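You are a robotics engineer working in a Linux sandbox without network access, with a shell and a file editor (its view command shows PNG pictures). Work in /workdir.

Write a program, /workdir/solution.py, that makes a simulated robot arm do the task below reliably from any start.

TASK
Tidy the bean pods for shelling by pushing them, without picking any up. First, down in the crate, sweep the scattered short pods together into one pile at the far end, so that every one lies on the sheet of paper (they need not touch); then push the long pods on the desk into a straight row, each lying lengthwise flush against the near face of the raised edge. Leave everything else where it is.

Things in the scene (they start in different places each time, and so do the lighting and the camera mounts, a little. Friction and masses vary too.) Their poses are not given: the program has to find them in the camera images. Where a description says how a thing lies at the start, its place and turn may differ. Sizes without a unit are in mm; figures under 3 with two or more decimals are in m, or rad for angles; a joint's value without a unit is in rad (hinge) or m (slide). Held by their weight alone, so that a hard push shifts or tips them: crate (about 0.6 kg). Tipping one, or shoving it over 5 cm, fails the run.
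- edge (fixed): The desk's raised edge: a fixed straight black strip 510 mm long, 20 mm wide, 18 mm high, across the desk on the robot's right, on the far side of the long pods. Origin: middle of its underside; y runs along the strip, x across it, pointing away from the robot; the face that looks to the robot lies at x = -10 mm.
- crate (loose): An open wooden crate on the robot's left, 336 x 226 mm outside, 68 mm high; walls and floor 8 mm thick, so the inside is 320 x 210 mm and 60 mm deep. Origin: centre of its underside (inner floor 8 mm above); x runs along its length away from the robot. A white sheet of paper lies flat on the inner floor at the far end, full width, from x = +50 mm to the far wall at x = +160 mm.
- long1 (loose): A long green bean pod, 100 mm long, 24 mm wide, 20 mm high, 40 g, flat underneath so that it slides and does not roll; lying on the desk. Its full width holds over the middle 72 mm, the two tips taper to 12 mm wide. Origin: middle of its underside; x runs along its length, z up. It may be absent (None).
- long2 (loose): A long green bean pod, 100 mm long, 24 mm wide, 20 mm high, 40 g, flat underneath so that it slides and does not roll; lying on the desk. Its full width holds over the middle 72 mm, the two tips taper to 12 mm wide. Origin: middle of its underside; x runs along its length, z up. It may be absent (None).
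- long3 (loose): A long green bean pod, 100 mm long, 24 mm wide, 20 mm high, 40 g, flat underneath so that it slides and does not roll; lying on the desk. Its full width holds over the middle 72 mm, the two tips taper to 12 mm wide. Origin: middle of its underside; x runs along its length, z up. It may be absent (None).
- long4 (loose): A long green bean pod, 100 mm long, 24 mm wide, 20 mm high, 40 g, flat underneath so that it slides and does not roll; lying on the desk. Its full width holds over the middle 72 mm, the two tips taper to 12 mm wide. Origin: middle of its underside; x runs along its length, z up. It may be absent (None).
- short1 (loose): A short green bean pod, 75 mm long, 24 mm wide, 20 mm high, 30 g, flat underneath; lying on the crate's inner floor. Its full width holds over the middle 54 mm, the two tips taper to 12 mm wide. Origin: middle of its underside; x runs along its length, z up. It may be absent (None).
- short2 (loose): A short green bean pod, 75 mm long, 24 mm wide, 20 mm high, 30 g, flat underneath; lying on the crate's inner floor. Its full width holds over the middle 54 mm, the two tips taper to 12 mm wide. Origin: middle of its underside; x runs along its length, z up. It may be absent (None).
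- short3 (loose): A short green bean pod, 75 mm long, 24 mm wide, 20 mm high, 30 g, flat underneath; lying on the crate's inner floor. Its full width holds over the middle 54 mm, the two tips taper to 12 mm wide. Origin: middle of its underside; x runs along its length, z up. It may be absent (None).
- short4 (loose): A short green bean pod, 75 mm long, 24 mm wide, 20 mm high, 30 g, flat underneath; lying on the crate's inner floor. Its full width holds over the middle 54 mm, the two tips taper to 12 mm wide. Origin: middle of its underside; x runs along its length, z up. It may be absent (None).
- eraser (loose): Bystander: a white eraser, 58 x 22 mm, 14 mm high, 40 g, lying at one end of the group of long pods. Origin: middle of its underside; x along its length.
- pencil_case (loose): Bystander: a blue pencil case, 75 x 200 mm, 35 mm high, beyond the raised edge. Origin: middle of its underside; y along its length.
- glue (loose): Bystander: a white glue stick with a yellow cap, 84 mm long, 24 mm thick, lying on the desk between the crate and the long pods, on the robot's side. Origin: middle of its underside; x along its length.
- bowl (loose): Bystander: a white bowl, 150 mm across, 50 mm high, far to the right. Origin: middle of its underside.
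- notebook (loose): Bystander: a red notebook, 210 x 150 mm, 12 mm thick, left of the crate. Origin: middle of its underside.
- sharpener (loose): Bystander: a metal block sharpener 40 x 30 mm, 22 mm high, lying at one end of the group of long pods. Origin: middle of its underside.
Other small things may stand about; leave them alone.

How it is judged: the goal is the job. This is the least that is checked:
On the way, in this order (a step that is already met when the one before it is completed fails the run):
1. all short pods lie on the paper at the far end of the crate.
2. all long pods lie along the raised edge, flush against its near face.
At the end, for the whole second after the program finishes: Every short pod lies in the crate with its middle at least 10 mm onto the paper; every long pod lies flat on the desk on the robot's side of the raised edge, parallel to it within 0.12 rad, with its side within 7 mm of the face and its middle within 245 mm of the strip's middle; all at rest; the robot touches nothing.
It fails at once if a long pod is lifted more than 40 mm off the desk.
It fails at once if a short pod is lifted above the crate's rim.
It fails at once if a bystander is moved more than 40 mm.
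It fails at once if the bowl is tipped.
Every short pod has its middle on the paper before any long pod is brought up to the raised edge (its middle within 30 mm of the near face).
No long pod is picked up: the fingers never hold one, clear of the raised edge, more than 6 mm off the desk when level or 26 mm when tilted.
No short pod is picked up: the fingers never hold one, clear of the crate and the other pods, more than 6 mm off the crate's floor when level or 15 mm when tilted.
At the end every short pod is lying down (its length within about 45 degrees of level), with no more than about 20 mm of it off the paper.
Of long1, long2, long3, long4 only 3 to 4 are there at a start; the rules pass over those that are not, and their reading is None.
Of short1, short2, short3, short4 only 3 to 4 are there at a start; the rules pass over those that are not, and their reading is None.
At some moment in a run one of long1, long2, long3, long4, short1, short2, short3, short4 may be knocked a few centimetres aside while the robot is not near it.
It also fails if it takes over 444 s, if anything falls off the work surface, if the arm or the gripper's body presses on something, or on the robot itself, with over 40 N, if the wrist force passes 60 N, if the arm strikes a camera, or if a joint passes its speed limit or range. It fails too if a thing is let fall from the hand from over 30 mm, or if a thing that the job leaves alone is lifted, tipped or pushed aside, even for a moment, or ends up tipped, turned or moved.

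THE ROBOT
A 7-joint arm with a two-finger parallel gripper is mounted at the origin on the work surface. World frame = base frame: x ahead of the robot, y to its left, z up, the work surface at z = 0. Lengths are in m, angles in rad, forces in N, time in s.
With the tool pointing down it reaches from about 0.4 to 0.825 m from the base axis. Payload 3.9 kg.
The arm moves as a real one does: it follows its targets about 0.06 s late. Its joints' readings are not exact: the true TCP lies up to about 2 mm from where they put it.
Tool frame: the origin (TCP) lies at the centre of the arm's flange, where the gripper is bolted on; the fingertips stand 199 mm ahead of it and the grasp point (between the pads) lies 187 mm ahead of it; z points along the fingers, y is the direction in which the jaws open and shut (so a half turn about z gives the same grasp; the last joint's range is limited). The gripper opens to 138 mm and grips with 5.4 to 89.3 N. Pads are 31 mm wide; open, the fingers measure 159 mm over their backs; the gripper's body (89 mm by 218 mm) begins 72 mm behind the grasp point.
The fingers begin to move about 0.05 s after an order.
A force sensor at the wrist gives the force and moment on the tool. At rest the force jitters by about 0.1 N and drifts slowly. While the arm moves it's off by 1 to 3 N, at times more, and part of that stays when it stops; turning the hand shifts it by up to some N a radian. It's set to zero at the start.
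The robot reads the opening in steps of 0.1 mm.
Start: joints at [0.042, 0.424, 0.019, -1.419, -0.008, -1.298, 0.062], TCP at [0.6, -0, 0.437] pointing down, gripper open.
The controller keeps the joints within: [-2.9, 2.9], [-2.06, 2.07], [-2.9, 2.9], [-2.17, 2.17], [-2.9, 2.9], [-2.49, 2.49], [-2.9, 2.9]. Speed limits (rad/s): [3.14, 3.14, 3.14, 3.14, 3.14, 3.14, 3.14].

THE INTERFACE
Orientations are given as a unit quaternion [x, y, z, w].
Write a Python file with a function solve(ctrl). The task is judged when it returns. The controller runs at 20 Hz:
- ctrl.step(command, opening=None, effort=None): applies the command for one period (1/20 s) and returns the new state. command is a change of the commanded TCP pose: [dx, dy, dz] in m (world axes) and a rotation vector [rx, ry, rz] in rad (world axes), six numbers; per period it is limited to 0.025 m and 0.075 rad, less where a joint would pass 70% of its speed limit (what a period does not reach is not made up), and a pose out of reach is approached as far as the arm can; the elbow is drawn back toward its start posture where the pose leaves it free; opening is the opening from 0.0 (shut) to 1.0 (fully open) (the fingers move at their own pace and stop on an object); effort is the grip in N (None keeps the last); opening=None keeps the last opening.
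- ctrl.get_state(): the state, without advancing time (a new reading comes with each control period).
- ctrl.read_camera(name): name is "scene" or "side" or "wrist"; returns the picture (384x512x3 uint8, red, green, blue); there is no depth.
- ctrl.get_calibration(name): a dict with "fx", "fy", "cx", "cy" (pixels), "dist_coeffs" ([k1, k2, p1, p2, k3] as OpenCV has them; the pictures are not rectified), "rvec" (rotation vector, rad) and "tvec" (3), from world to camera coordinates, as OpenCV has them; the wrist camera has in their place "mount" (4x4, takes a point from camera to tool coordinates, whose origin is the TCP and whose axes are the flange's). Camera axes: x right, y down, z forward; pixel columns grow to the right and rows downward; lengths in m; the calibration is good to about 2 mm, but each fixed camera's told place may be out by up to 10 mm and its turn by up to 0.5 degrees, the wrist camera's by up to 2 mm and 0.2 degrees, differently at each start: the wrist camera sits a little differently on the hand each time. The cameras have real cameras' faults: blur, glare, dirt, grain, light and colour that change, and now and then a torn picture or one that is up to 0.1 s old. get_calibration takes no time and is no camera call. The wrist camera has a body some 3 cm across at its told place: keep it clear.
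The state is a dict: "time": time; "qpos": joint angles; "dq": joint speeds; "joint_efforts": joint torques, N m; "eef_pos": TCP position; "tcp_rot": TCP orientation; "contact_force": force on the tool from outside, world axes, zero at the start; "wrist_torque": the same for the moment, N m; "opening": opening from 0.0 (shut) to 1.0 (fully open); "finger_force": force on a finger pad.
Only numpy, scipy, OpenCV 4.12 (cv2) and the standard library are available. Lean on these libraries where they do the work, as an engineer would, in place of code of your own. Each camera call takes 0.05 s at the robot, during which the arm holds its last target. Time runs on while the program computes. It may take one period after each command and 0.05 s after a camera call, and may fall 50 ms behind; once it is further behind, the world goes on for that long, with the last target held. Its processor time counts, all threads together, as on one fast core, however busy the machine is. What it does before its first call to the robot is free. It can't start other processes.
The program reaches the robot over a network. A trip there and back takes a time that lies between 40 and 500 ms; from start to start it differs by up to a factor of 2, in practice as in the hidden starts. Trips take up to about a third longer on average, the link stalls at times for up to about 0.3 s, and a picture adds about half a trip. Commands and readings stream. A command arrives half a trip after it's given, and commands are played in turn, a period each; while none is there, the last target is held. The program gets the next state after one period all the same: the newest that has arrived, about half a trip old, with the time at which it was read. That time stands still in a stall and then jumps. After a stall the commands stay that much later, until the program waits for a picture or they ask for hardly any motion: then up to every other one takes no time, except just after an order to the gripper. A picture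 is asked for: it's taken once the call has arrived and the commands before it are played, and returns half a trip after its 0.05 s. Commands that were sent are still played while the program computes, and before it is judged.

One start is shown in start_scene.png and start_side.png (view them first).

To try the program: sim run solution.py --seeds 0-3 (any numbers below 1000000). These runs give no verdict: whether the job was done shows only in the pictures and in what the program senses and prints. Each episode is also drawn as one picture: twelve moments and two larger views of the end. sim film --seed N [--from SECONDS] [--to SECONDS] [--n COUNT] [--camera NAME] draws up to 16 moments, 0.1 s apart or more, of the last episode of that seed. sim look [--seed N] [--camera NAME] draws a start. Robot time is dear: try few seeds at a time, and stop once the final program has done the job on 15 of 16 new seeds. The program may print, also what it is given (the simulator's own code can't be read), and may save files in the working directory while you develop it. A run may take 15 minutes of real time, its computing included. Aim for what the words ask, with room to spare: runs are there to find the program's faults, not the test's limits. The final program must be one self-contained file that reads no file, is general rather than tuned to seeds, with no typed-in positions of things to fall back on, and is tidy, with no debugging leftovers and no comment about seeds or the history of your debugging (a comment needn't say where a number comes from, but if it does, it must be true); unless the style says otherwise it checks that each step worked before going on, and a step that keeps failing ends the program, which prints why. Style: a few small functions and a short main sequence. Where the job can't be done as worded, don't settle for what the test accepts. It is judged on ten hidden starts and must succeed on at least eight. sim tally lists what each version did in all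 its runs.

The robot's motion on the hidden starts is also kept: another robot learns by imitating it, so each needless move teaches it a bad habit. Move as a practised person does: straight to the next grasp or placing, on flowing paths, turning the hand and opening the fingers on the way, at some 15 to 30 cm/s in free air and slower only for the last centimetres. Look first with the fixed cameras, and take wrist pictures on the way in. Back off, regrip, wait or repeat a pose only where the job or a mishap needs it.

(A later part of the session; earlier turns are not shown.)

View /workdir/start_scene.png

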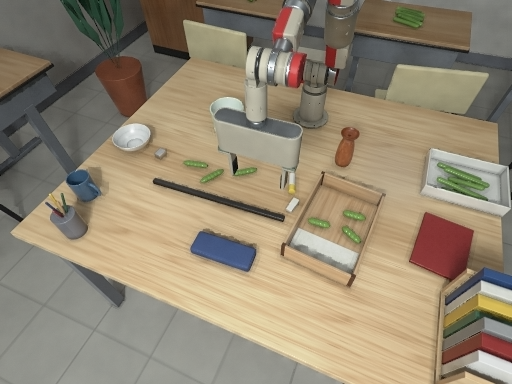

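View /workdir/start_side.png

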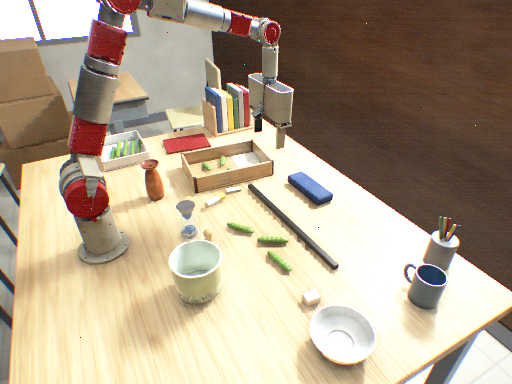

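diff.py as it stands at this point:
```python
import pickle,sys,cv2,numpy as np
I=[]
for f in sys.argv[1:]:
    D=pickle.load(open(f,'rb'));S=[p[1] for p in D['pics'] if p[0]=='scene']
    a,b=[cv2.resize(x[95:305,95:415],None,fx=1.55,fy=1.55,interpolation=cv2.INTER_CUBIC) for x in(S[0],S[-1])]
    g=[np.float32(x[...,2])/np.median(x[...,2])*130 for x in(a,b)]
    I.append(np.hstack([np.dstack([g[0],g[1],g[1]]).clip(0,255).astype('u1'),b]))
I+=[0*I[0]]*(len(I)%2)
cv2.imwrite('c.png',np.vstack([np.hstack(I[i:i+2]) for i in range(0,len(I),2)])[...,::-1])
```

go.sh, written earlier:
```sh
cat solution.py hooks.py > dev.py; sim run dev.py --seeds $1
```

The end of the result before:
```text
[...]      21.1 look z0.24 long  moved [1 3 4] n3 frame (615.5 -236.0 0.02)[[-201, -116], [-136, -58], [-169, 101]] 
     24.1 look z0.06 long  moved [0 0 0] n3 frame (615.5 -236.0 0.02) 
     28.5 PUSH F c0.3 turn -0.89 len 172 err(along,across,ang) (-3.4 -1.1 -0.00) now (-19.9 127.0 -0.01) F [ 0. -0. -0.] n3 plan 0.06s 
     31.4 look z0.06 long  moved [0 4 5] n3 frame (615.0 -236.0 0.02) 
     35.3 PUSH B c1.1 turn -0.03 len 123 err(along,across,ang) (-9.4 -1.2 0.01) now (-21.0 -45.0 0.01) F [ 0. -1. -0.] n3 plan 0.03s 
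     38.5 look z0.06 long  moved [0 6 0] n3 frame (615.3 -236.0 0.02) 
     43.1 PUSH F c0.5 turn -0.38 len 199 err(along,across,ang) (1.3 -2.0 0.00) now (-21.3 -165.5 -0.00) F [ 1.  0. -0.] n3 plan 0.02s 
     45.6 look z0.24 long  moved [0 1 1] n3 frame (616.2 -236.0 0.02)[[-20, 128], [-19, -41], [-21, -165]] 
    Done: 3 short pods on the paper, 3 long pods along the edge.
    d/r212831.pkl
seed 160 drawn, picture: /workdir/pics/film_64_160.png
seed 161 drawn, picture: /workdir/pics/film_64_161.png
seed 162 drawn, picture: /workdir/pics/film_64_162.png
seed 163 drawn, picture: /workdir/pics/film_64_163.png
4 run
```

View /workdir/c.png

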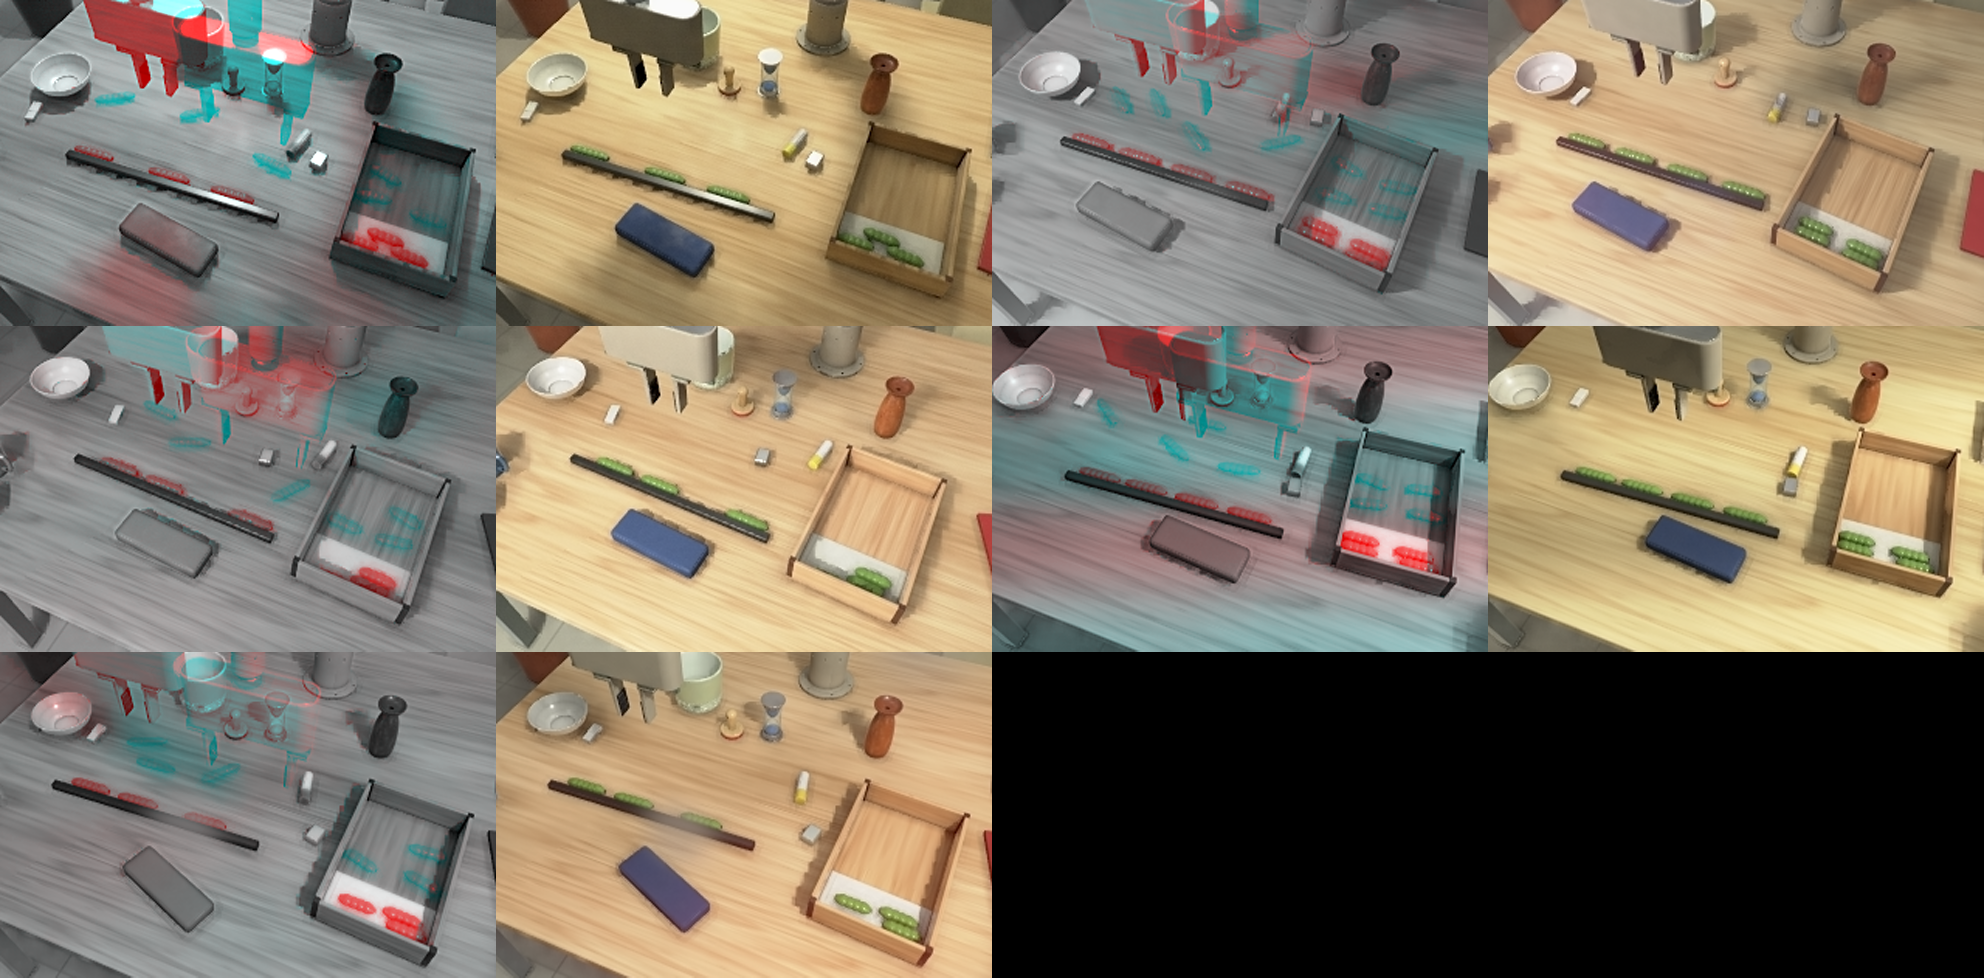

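```bash
cd /workdir && sh go.sh 164-167 > runc.log; sh go.sh 168-171 >> runc.log; cut -c1-150 runc.log | grep -v 'scene crate' | grep -v '^ *[0-9.]* look z0.0.*) $'; python3 diff.py $(grep -ho 'd/r.*pkl' runc.log); python3 - <<'E'
import pickle,cv2,numpy as np
R=[]
for f in ('d/r229467.pkl','d/r234285.pkl'):
    S=[p[1] for p in pickle.load(open(f,'rb'))['pics'] if p[0]=='scene']
    R.append(np.hstack([cv2.resize(s[110:310,230:430],(600,600),interpolation=cv2.INTER_CUBIC) for s in (S[1],S[2],S[-1])]))
cv2.imwrite('a.png',np.vstack(R)[...,::-1])
E
```

View /workdir/c.png

View /workdir/a.png

```text
seed 164: ran (40.36 s, 1.57 s of it while the program computed)
  peaks (forces smoothed over 0.04 s; joint_speed as a share of its limit): {'wrist_N': 6.33, 'joint_speed': 0.38}
  printed:
      3.4 look z0.24 short moved [7 2 6] n3 frame (562.3 266.5 -0.10)[[-67, 58], [2, 51], [2, -58]] 
     10.0 PUSH F c1.1 turn 0.06 len 178 err(along,across,ang) (-0.8 -2.2 -0.01) now (100.2 46.9 -0.01) F [ 0. -0. -0.] n3 plan 0.15s 
     15.5 PUSH F c0.6 turn 0.00 len 132 err(along,across,ang) (-5.0 3.7 0.03) now (111.3 -39.7 0.03) F [ 0.  0. -0.] n3 plan 0.05s 
     18.4 look z0.24 long  moved [2 6 4] n3 frame (576.8 -130.8 -0.06)[[-110, -160], [-130, 127], [-109, -9]] 
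     24.5 PUSH F c0.2 turn 0.16 len 99 err(along,across,ang) (-3.2 -0.4 0.01) now (-21.1 -14.8 0.01) F [ 0.  0. -0.] n3 plan 0.06s 
     30.2 PUSH F c0.2 turn 0.26 len 122 err(along,across,ang) (0.6 0.1 0.01) now (-21.2 122.4 0.01) F [ 0.  0. -0.] n3 plan 0.04s 
     36.2 PUSH F c0.2 turn -0.57 len 100 err(along,across,ang) (-3.7 -2.0 -0.00) now (-20.4 -150.6 -0.00) F [-0.  0. -1.] n3 plan 0.03s 
     38.5 look z0.24 long  moved [1 1 1] n3 frame (575.8 -130.7 -0.06)[[-21, -14], [-20, -149], [-22, 123]] 
    Done: 3 short pods on the paper, 3 long pods along the edge.
    d/r179376.pkl
seed 165: ran (44.22 s, 1.9 s of it while the program computed)
  peaks (forces smoothed over 0.04 s; joint_speed as a share of its limit): {'wrist_N': 8.67, 'joint_speed': 0.39}
  printed:
      3.5 look z0.24 short moved [9 7 9] n3 frame (573.9 277.0 0.07)[[-67, 46], [-75, -49], [9, -57]] 
     10.4 PUSH F c1.1 turn 0.00 len 196 err(along,across,ang) (-1.9 -2.4 0.08) now (100.4 -51.8 0.08) F [ 1. -0. -1.] n3 plan 0.19s 
     16.9 PUSH F c0.7 turn -0.31 len 202 err(along,across,ang) (-4.1 1.5 -0.00) now (113.5 23.9 -0.00) F [ 0. -0. -1.] n3 plan 0.08s 
     20.4 look z0.24 long  moved [2 5 8] n3 frame (586.2 -202.1 0.04)[[-107, 229], [-141, -108], [-151, -22]] 
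     27.4 PUSH F c0.5 turn -0.21 len 149 err(along,across,ang) (-11.6 -1.4 0.01) now (-20.8 -134.9 0.01) F [ 1. -0. -1.] n3 plan 0.10s 
     33.9 PUSH F c0.3 turn -1.03 len 159 err(along,across,ang) (-8.7 -1.3 0.02) now (-20.8 15.0 0.02) F [ 1. -0. -1.] n3 plan 0.06s 
     39.9 PUSH F c0.2 turn 0.60 len 111 err(along,across,ang) (-0.0 -0.9 0.01) now (-20.3 190.4 0.01) F [ 1. -0. -0.] n3 plan 0.02s 
     42.3 look z0.24 long  moved [2 1 3] n3 frame (585.6 -202.1 0.05)[[-21, 16], [-21, -133], [-22, 190]] 
    Done: 3 short pods on the paper, 3 long pods along the edge.
    d/r212780.pkl
seed 166: ran (57.95 s, 3.69 s of it while the program computed)
  peaks (forces smoothed over 0.04 s; joint_speed as a share of its limit): {'wrist_N': 5.81, 'joint_speed': 0.38}
  printed:
      3.5 look z0.24 short moved [4 3 7] n3 frame (566.5 337.7 -0.08)[[12, -63], [-59, 65], [-64, -52]] 
     10.1 PUSH F c1.2 turn 0.00 len 184 err(along,across,ang) (-1.5 -5.3 0.08) now (103.3 -53.2 0.08) F [ 1. -0. -0.] n3 plan 0.16s 
     16.3 PUSH F c0.7 turn 0.00 len 196 err(along,across,ang) (-0.9 -5.1 -0.03) now (120.1 36.6 -0.03) F [ 1. -0. -0.] n3 plan 0.07s 
     20.0 look z0.24 long  moved [2 3 2 1] n4 frame (584.9 -234.9 -0.06)[[-183, -19], [-99, 266], [-163, -181], [-115, 65]] 
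     27.3 PUSH F c0.3 turn 0.22 len 152 err(along,across,ang) (1.9 -4.4 0.01) now (-19.3 -171.1 0.00) F [ 0.  0. -0.] n4 plan 0.62s 
     34.2 PUSH F c0.3 turn -0.40 len 179 err(along,across,ang) (-2.3 -2.4 0.00) now (-19.5 -37.4 0.00) F [ 1. -0. -0.] n4 plan 0.41s 
     40.9 PUSH F c0.4 turn -1.12 len 116 err(along,across,ang) (-0.8 -1.8 0.00) now (-19.7 81.6 0.00) F [ 0.  0. -1.] n4 plan 0.28s 
     47.4 PUSH Hs c3.4 turn 0.00 len 28 err(along,across,ang) (-1.7 -5.1 -0.01) now (-86.6 246.2 -1.01) F [ 0.  0. -0.] n4 plan 0.17s 
     53.8 PUSH F c0.3 turn 1.03 len 110 err(along,across,ang) (8.2 -2.5 -0.00) now (-19.1 204.1 -0.00) F [ 1.  0. -1.] n4 plan 0.02s 
     56.1 look z0.24 long  moved [3 3 3 2] n4 frame (584.8 -234.9 -0.05)[[-19, -172], [-19, -40], [-20, 80], [-20, 201]] 
    Done: 3 short pods on the paper, 4 long pods along the edge.
    d/r201404.pkl
seed 167: ran (43.75 s, 2.22 s of it while the program computed)
  peaks (forces smoothed over 0.04 s; joint_speed as a share of its limit): {'wrist_N': 14.05, 'joint_speed': 0.45}
  printed:
      3.5 look z0.24 short moved [4 5 6 4] n4 frame (501.2 235.4 0.05)[[12, 54], [17, -57], [-65, 54], [-65, -48]] 
     10.4 PUSH F c1.1 turn 0.00 len 181 err(along,across,ang) (-6.5 -2.2 0.00) now (100.2 -55.0 0.00) F [ 0.  0. -0.] n4 plan 0.27s 
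     16.7 PUSH F c1.1 turn 0.00 len 185 err(along,across,ang) (-8.9 -4.7 -0.06) now (102.7 35.8 -0.06) F [-0. -0. -1.] n4 plan 0.14s 
     19.8 look z0.24 long  moved [5 2 4] n3 frame (642.3 -157.5 -0.04)[[-140, 181], [-145, 59], [-172, -88]] 
     26.7 PUSH F c0.3 turn 0.33 len 160 err(along,across,ang) (-2.5 -2.0 -0.00) now (-21.0 -92.3 -0.00) F [ 0.  0. -1.] n3 plan 0.10s 
     33.1 PUSH F c0.4 turn -0.91 len 141 err(along,across,ang) (-3.7 -0.9 0.00) now (-21.0 67.8 0.00) F [ 0. -0. -0.] n3 plan 0.07s 
     39.1 PUSH B c1.2 turn -0.55 len 135 err(along,across,ang) (1.0 -0.5 -0.01) now (-21.3 190.3 -0.01) F [ 0.  0. -0.] n3 plan 0.03s 
     41.8 look z0.24 long  moved [8 4 5] n3 frame (641.6 -157.4 -0.03)[[-20, 72], [-21, -89], [-20, 198]] 
    Done: 4 short pods on the paper, 3 long pods along the edge.
    d/r214976.pkl
seed 164 drawn, picture: /workdir/pics/film_68_164.png
seed 165 drawn, picture: /workdir/pics/film_68_165.png
seed 166 drawn, picture: /workdir/pics/film_68_166.png
seed 167 drawn, picture: /workdir/pics/film_68_167.png
4 run
seed 168: ran (41.45 s, 1.85 s of it while the program computed)
  peaks (forces smoothed over 0.04 s; joint_speed as a share of its limit): {'wrist_N': 7.56, 'joint_speed': 0.4}
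  printed:
      3.3 look z0.24 short moved [13 12 12] n3 frame (518.7 261.5 -0.02)[[18, -55], [-67, -50], [15, 63]] 
     10.0 PUSH F c1.2 turn 0.00 len 178 err(along,across,ang) (-3.1 -1.8 0.00) now (99.8 -54.8 0.00) F [ 0.  0. -0.] n3 plan 0.16s 
     15.4 PUSH F c0.8 turn 0.00 len 126 err(along,across,ang) (2.4 -1.0 -0.03) now (116.0 34.8 -0.03) F [ 0.  0. -0.] n3 plan 0.04s 
     18.6 look z0.24 long  moved [4 1 6] n3 frame (599.0 -170.2 0.02)[[-125, -130], [-110, 71], [-146, 216]] 
     24.8 PUSH F c0.3 turn -0.65 len 103 err(along,across,ang) (-0.6 1.3 -0.01) now (-22.9 77.5 -0.01) F [ 0.  0. -0.] n3 plan 0.08s 
     30.8 PUSH B c1.2 turn 0.58 len 139 err(along,across,ang) (6.1 2.1 0.00) now (-24.1 196.8 0.00) F [-0.  0. -0.] n3 plan 0.06s 
     37.4 PUSH F c0.3 turn -0.91 len 122 err(along,across,ang) (0.1 -0.1 -0.01) now (-22.6 -94.9 -0.01) F [-0.  0. -1.] n3 plan 0.03s 
     39.6 look z0.24 long  moved [2 4 2] n3 frame (598.9 -170.2 0.03)[[-21, 77], [-21, 195], [-22, -93]] 
    Done: 3 short pods on the paper, 3 long pods along the edge.
    d/r225916.pkl
seed 169: ran (56.4 s, 5.89 s of it while the program computed)
  peaks (forces smoothed over 0.04 s; joint_speed as a share of its limit): {'wrist_N': 9.42, 'joint_speed': 0.43}
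  printed:
      3.6 look z0.24 short moved [3 5 5] n3 frame (515.0 278.3 -0.00)[[4, 60], [9, -49], [-58, -56]] 
     10.9 PUSH F c0.9 turn 0.05 len 167 err(along,across,ang) (-1.8 -0.9 -0.08) now (98.9 -43.2 -0.08) F [ 0.  0. -1.] n3 plan 0.16s 
     16.4 PUSH F c0.7 turn 0.00 len 131 err(along,across,ang) (-3.6 -1.5 -0.02) now (116.5 39.8 -0.02) F [ 0. -0. -1.] n3 plan 0.06s 
     20.1 look z0.24 long  moved [250  10 140 104 214  68 139  66 111 144 181 145 182 161 108  90  11  15
     159] n3 frame (560.2 -132.6 0.01)[[-80, 69], [-83, -274], [-127, -42]] GONE
     26.6 PUSH F c0.1 turn -0.29 len 77 err(along,across,ang) (7.6 0.2 -0.01) now (-21.1 92.8 -0.02) F [ 0.  0. -1.] n3 plan 0.33s 
    NO PLAN
     33.2 look z0.24 long  moved [3 1 8] n3 frame (562.9 -132.5 0.02)[[-21, 93], [-90, -270], [-132, -38]] 
     39.4 PUSH F c0.2 turn -0.61 len 127 err(along,across,ang) (-4.6 -0.6 -0.01) now (-21.2 -28.6 -0.01) F [ 0.  0. -1.] n3 plan 0.24s 
     45.0 PUSH Bs c3.4 turn 0.00 len 80 err(along,across,ang) (-4.3 -1.9 0.01) now (-128.1 -211.3 -0.93) F [ 0.  0. -1.] n3 plan 0.11s 
     52.0 PUSH F c0.6 turn 0.93 len 133 err(along,across,ang) (-3.3 -2.2 -0.03) now (-20.2 -200.8 -0.04) F [ 0.  1. -1.] n3 plan 0.03s 
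     54.4 look z0.24 long  moved [3 2 2] n3 frame (562.7 -132.5 0.02)[[-21, -203], [-21, 92], [-21, -88]] 
    Done: 3 short pods on the paper, 3 long pods along the edge.
    d/r233521.pkl
seed 170: ran (56.86 s, 3.09 s of it while the program computed)
  peaks (forces smoothed over 0.04 s; joint_speed as a share of its limit): {'wrist_N': 6.96, 'joint_speed': 0.35}
  printed:
      3.7 look z0.24 short moved [11  9  6  5] n4 frame (485.8 310.5 -0.04)[[10, -51], [7, 48], [-61, -59], [-64, 48]] 
     10.6 PUSH F c0.9 turn -0.13 len 175 err(along,across,ang) (2.5 -2.5 0.03) now (100.5 44.7 0.03) F [ 0. -0. -0.] n4 plan 0.29s 
     16.6 PUSH F c1.1 turn 0.10 len 170 err(along,across,ang) (-1.0 -3.7 -0.04) now (101.7 -47.3 -0.04) F [ 0. -0. -0.] n4 plan 0.15s 
     19.8 look z0.24 long  moved [1 3 7 4] n4 frame (590.9 -193.4 -0.05)[[-91, 234], [-73, 84], [-115, -170], [-153, -6]] 
     25.8 PUSH F c0.1 turn -0.05 len 64 err(along,across,ang) (-0.1 -1.2 0.00) now (-20.5 85.6 0.00) F [ 0. -0. -0.] n4 plan 0.11s 
     32.3 PUSH F c0.7 turn -0.14 len 124 err(along,across,ang) (7.0 -0.4 -0.00) now (-20.5 205.1 -0.01) F [ 0. -0. -0.] n4 plan 0.09s 
     38.6 PUSH F c0.2 turn 0.21 len 144 err(along,across,ang) (0.3 -1.8 0.00) now (-20.6 -30.1 0.00) F [ 0. -1. -0.] n4 plan 0.06s 
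     44.2 PUSH F c0.2 turn 0.59 len 106 err(along,across,ang) (-1.0 -2.7 0.01) now (-20.6 -183.7 0.01) F [ 0. -0. -0.] n4 plan 0.03s 
     46.6 look z0.24 long  moved [44  0  0  1] n4 frame (591.1 -193.4 -0.05)[[-20, 204], [-20, 85], [-20, -30], [-62, -170]] 
     52.5 PUSH F c0.1 turn -0.01 len 52 err(along,across,ang) (6.2 -1.8 0.00) now (-20.5 -163.7 0.00) F [ 0. -0. -0.] n4 plan 0.01s 
     55.0 look z0.24 long  moved [0 2 2 1] n4 frame (591.6 -193.4 -0.05)[[-20, 86], [-20, -29], [-20, 206], [-20, -164]] 
    Done: 4 short pods on the paper, 4 long pods along the edge.
    d/r226946.pkl
seed 171: ran (49.98 s, 2.5 s of it while the program computed)
  peaks (forces smoothed over 0.04 s; joint_speed as a share of its limit): {'wrist_N': 10.55, 'joint_speed': 0.38}
  printed:
      3.4 look z0.24 short moved [4 5 5] n3 frame (547.0 249.2 -0.04)[[2, 45], [-73, -64], [3, -50]] 
     10.4 PUSH F c0.9 turn 0.00 len 195 err(along,across,ang) (-7.9 -2.4 -0.05) now (100.4 -46.6 -0.05) F [ 1. -0. -1.] n3 plan 0.17s 
     15.8 PUSH F c0.7 turn 0.00 len 127 err(along,across,ang) (-0.6 -1.2 -0.02) now (116.2 44.4 -0.02) F [ 0. -0. -1.] n3 plan 0.06s 
     19.3 look z0.24 long  moved [4 3 3 2] n4 frame (600.2 -174.3 -0.05)[[-83, 120], [-183, -220], [-178, 64], [-203, -97]] 
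     26.0 PUSH F c0.3 turn -0.76 len 97 err(along,across,ang) (1.8 -0.4 0.00) now (-20.7 167.2 -0.00) F [ 1. -0. -1.] n4 plan 0.16s 
     32.3 PUSH F c0.3 turn 0.18 len 168 err(along,across,ang) (-0.7 -1.3 0.00) now (-20.8 50.4 0.00) F [ 0.  0. -1.] n4 plan 0.13s 
     39.0 PUSH F c0.3 turn -0.42 len 193 err(along,across,ang) (-1.4 -2.0 -0.00) now (-20.3 -69.5 -0.00) F [ 1.  0. -1.] n4 plan 0.09s 
     45.6 PUSH F c0.3 turn -0.68 len 179 err(along,across,ang) (-1.7 -2.2 0.01) now (-20.2 -190.3 0.01) F [ 0.  0. -0.] n4 plan 0.04s 
     48.1 look z0.24 long  moved [2 1 1 0] n4 frame (599.1 -174.3 -0.05)[[-21, -68], [-20, -189], [-21, 50], [-21, 169]] 
    Done: 3 short pods on the paper, 4 long pods along the edge.
    d/r224973.pkl
seed 168 drawn, picture: /workdir/pics/film_72_168.png
seed 169 drawn, picture: /workdir/pics/film_72_169.png
seed 170 drawn, picture: /workdir/pics/film_72_170.png
seed 171 drawn, picture: /workdir/pics/film_72_171.png
4 run
```

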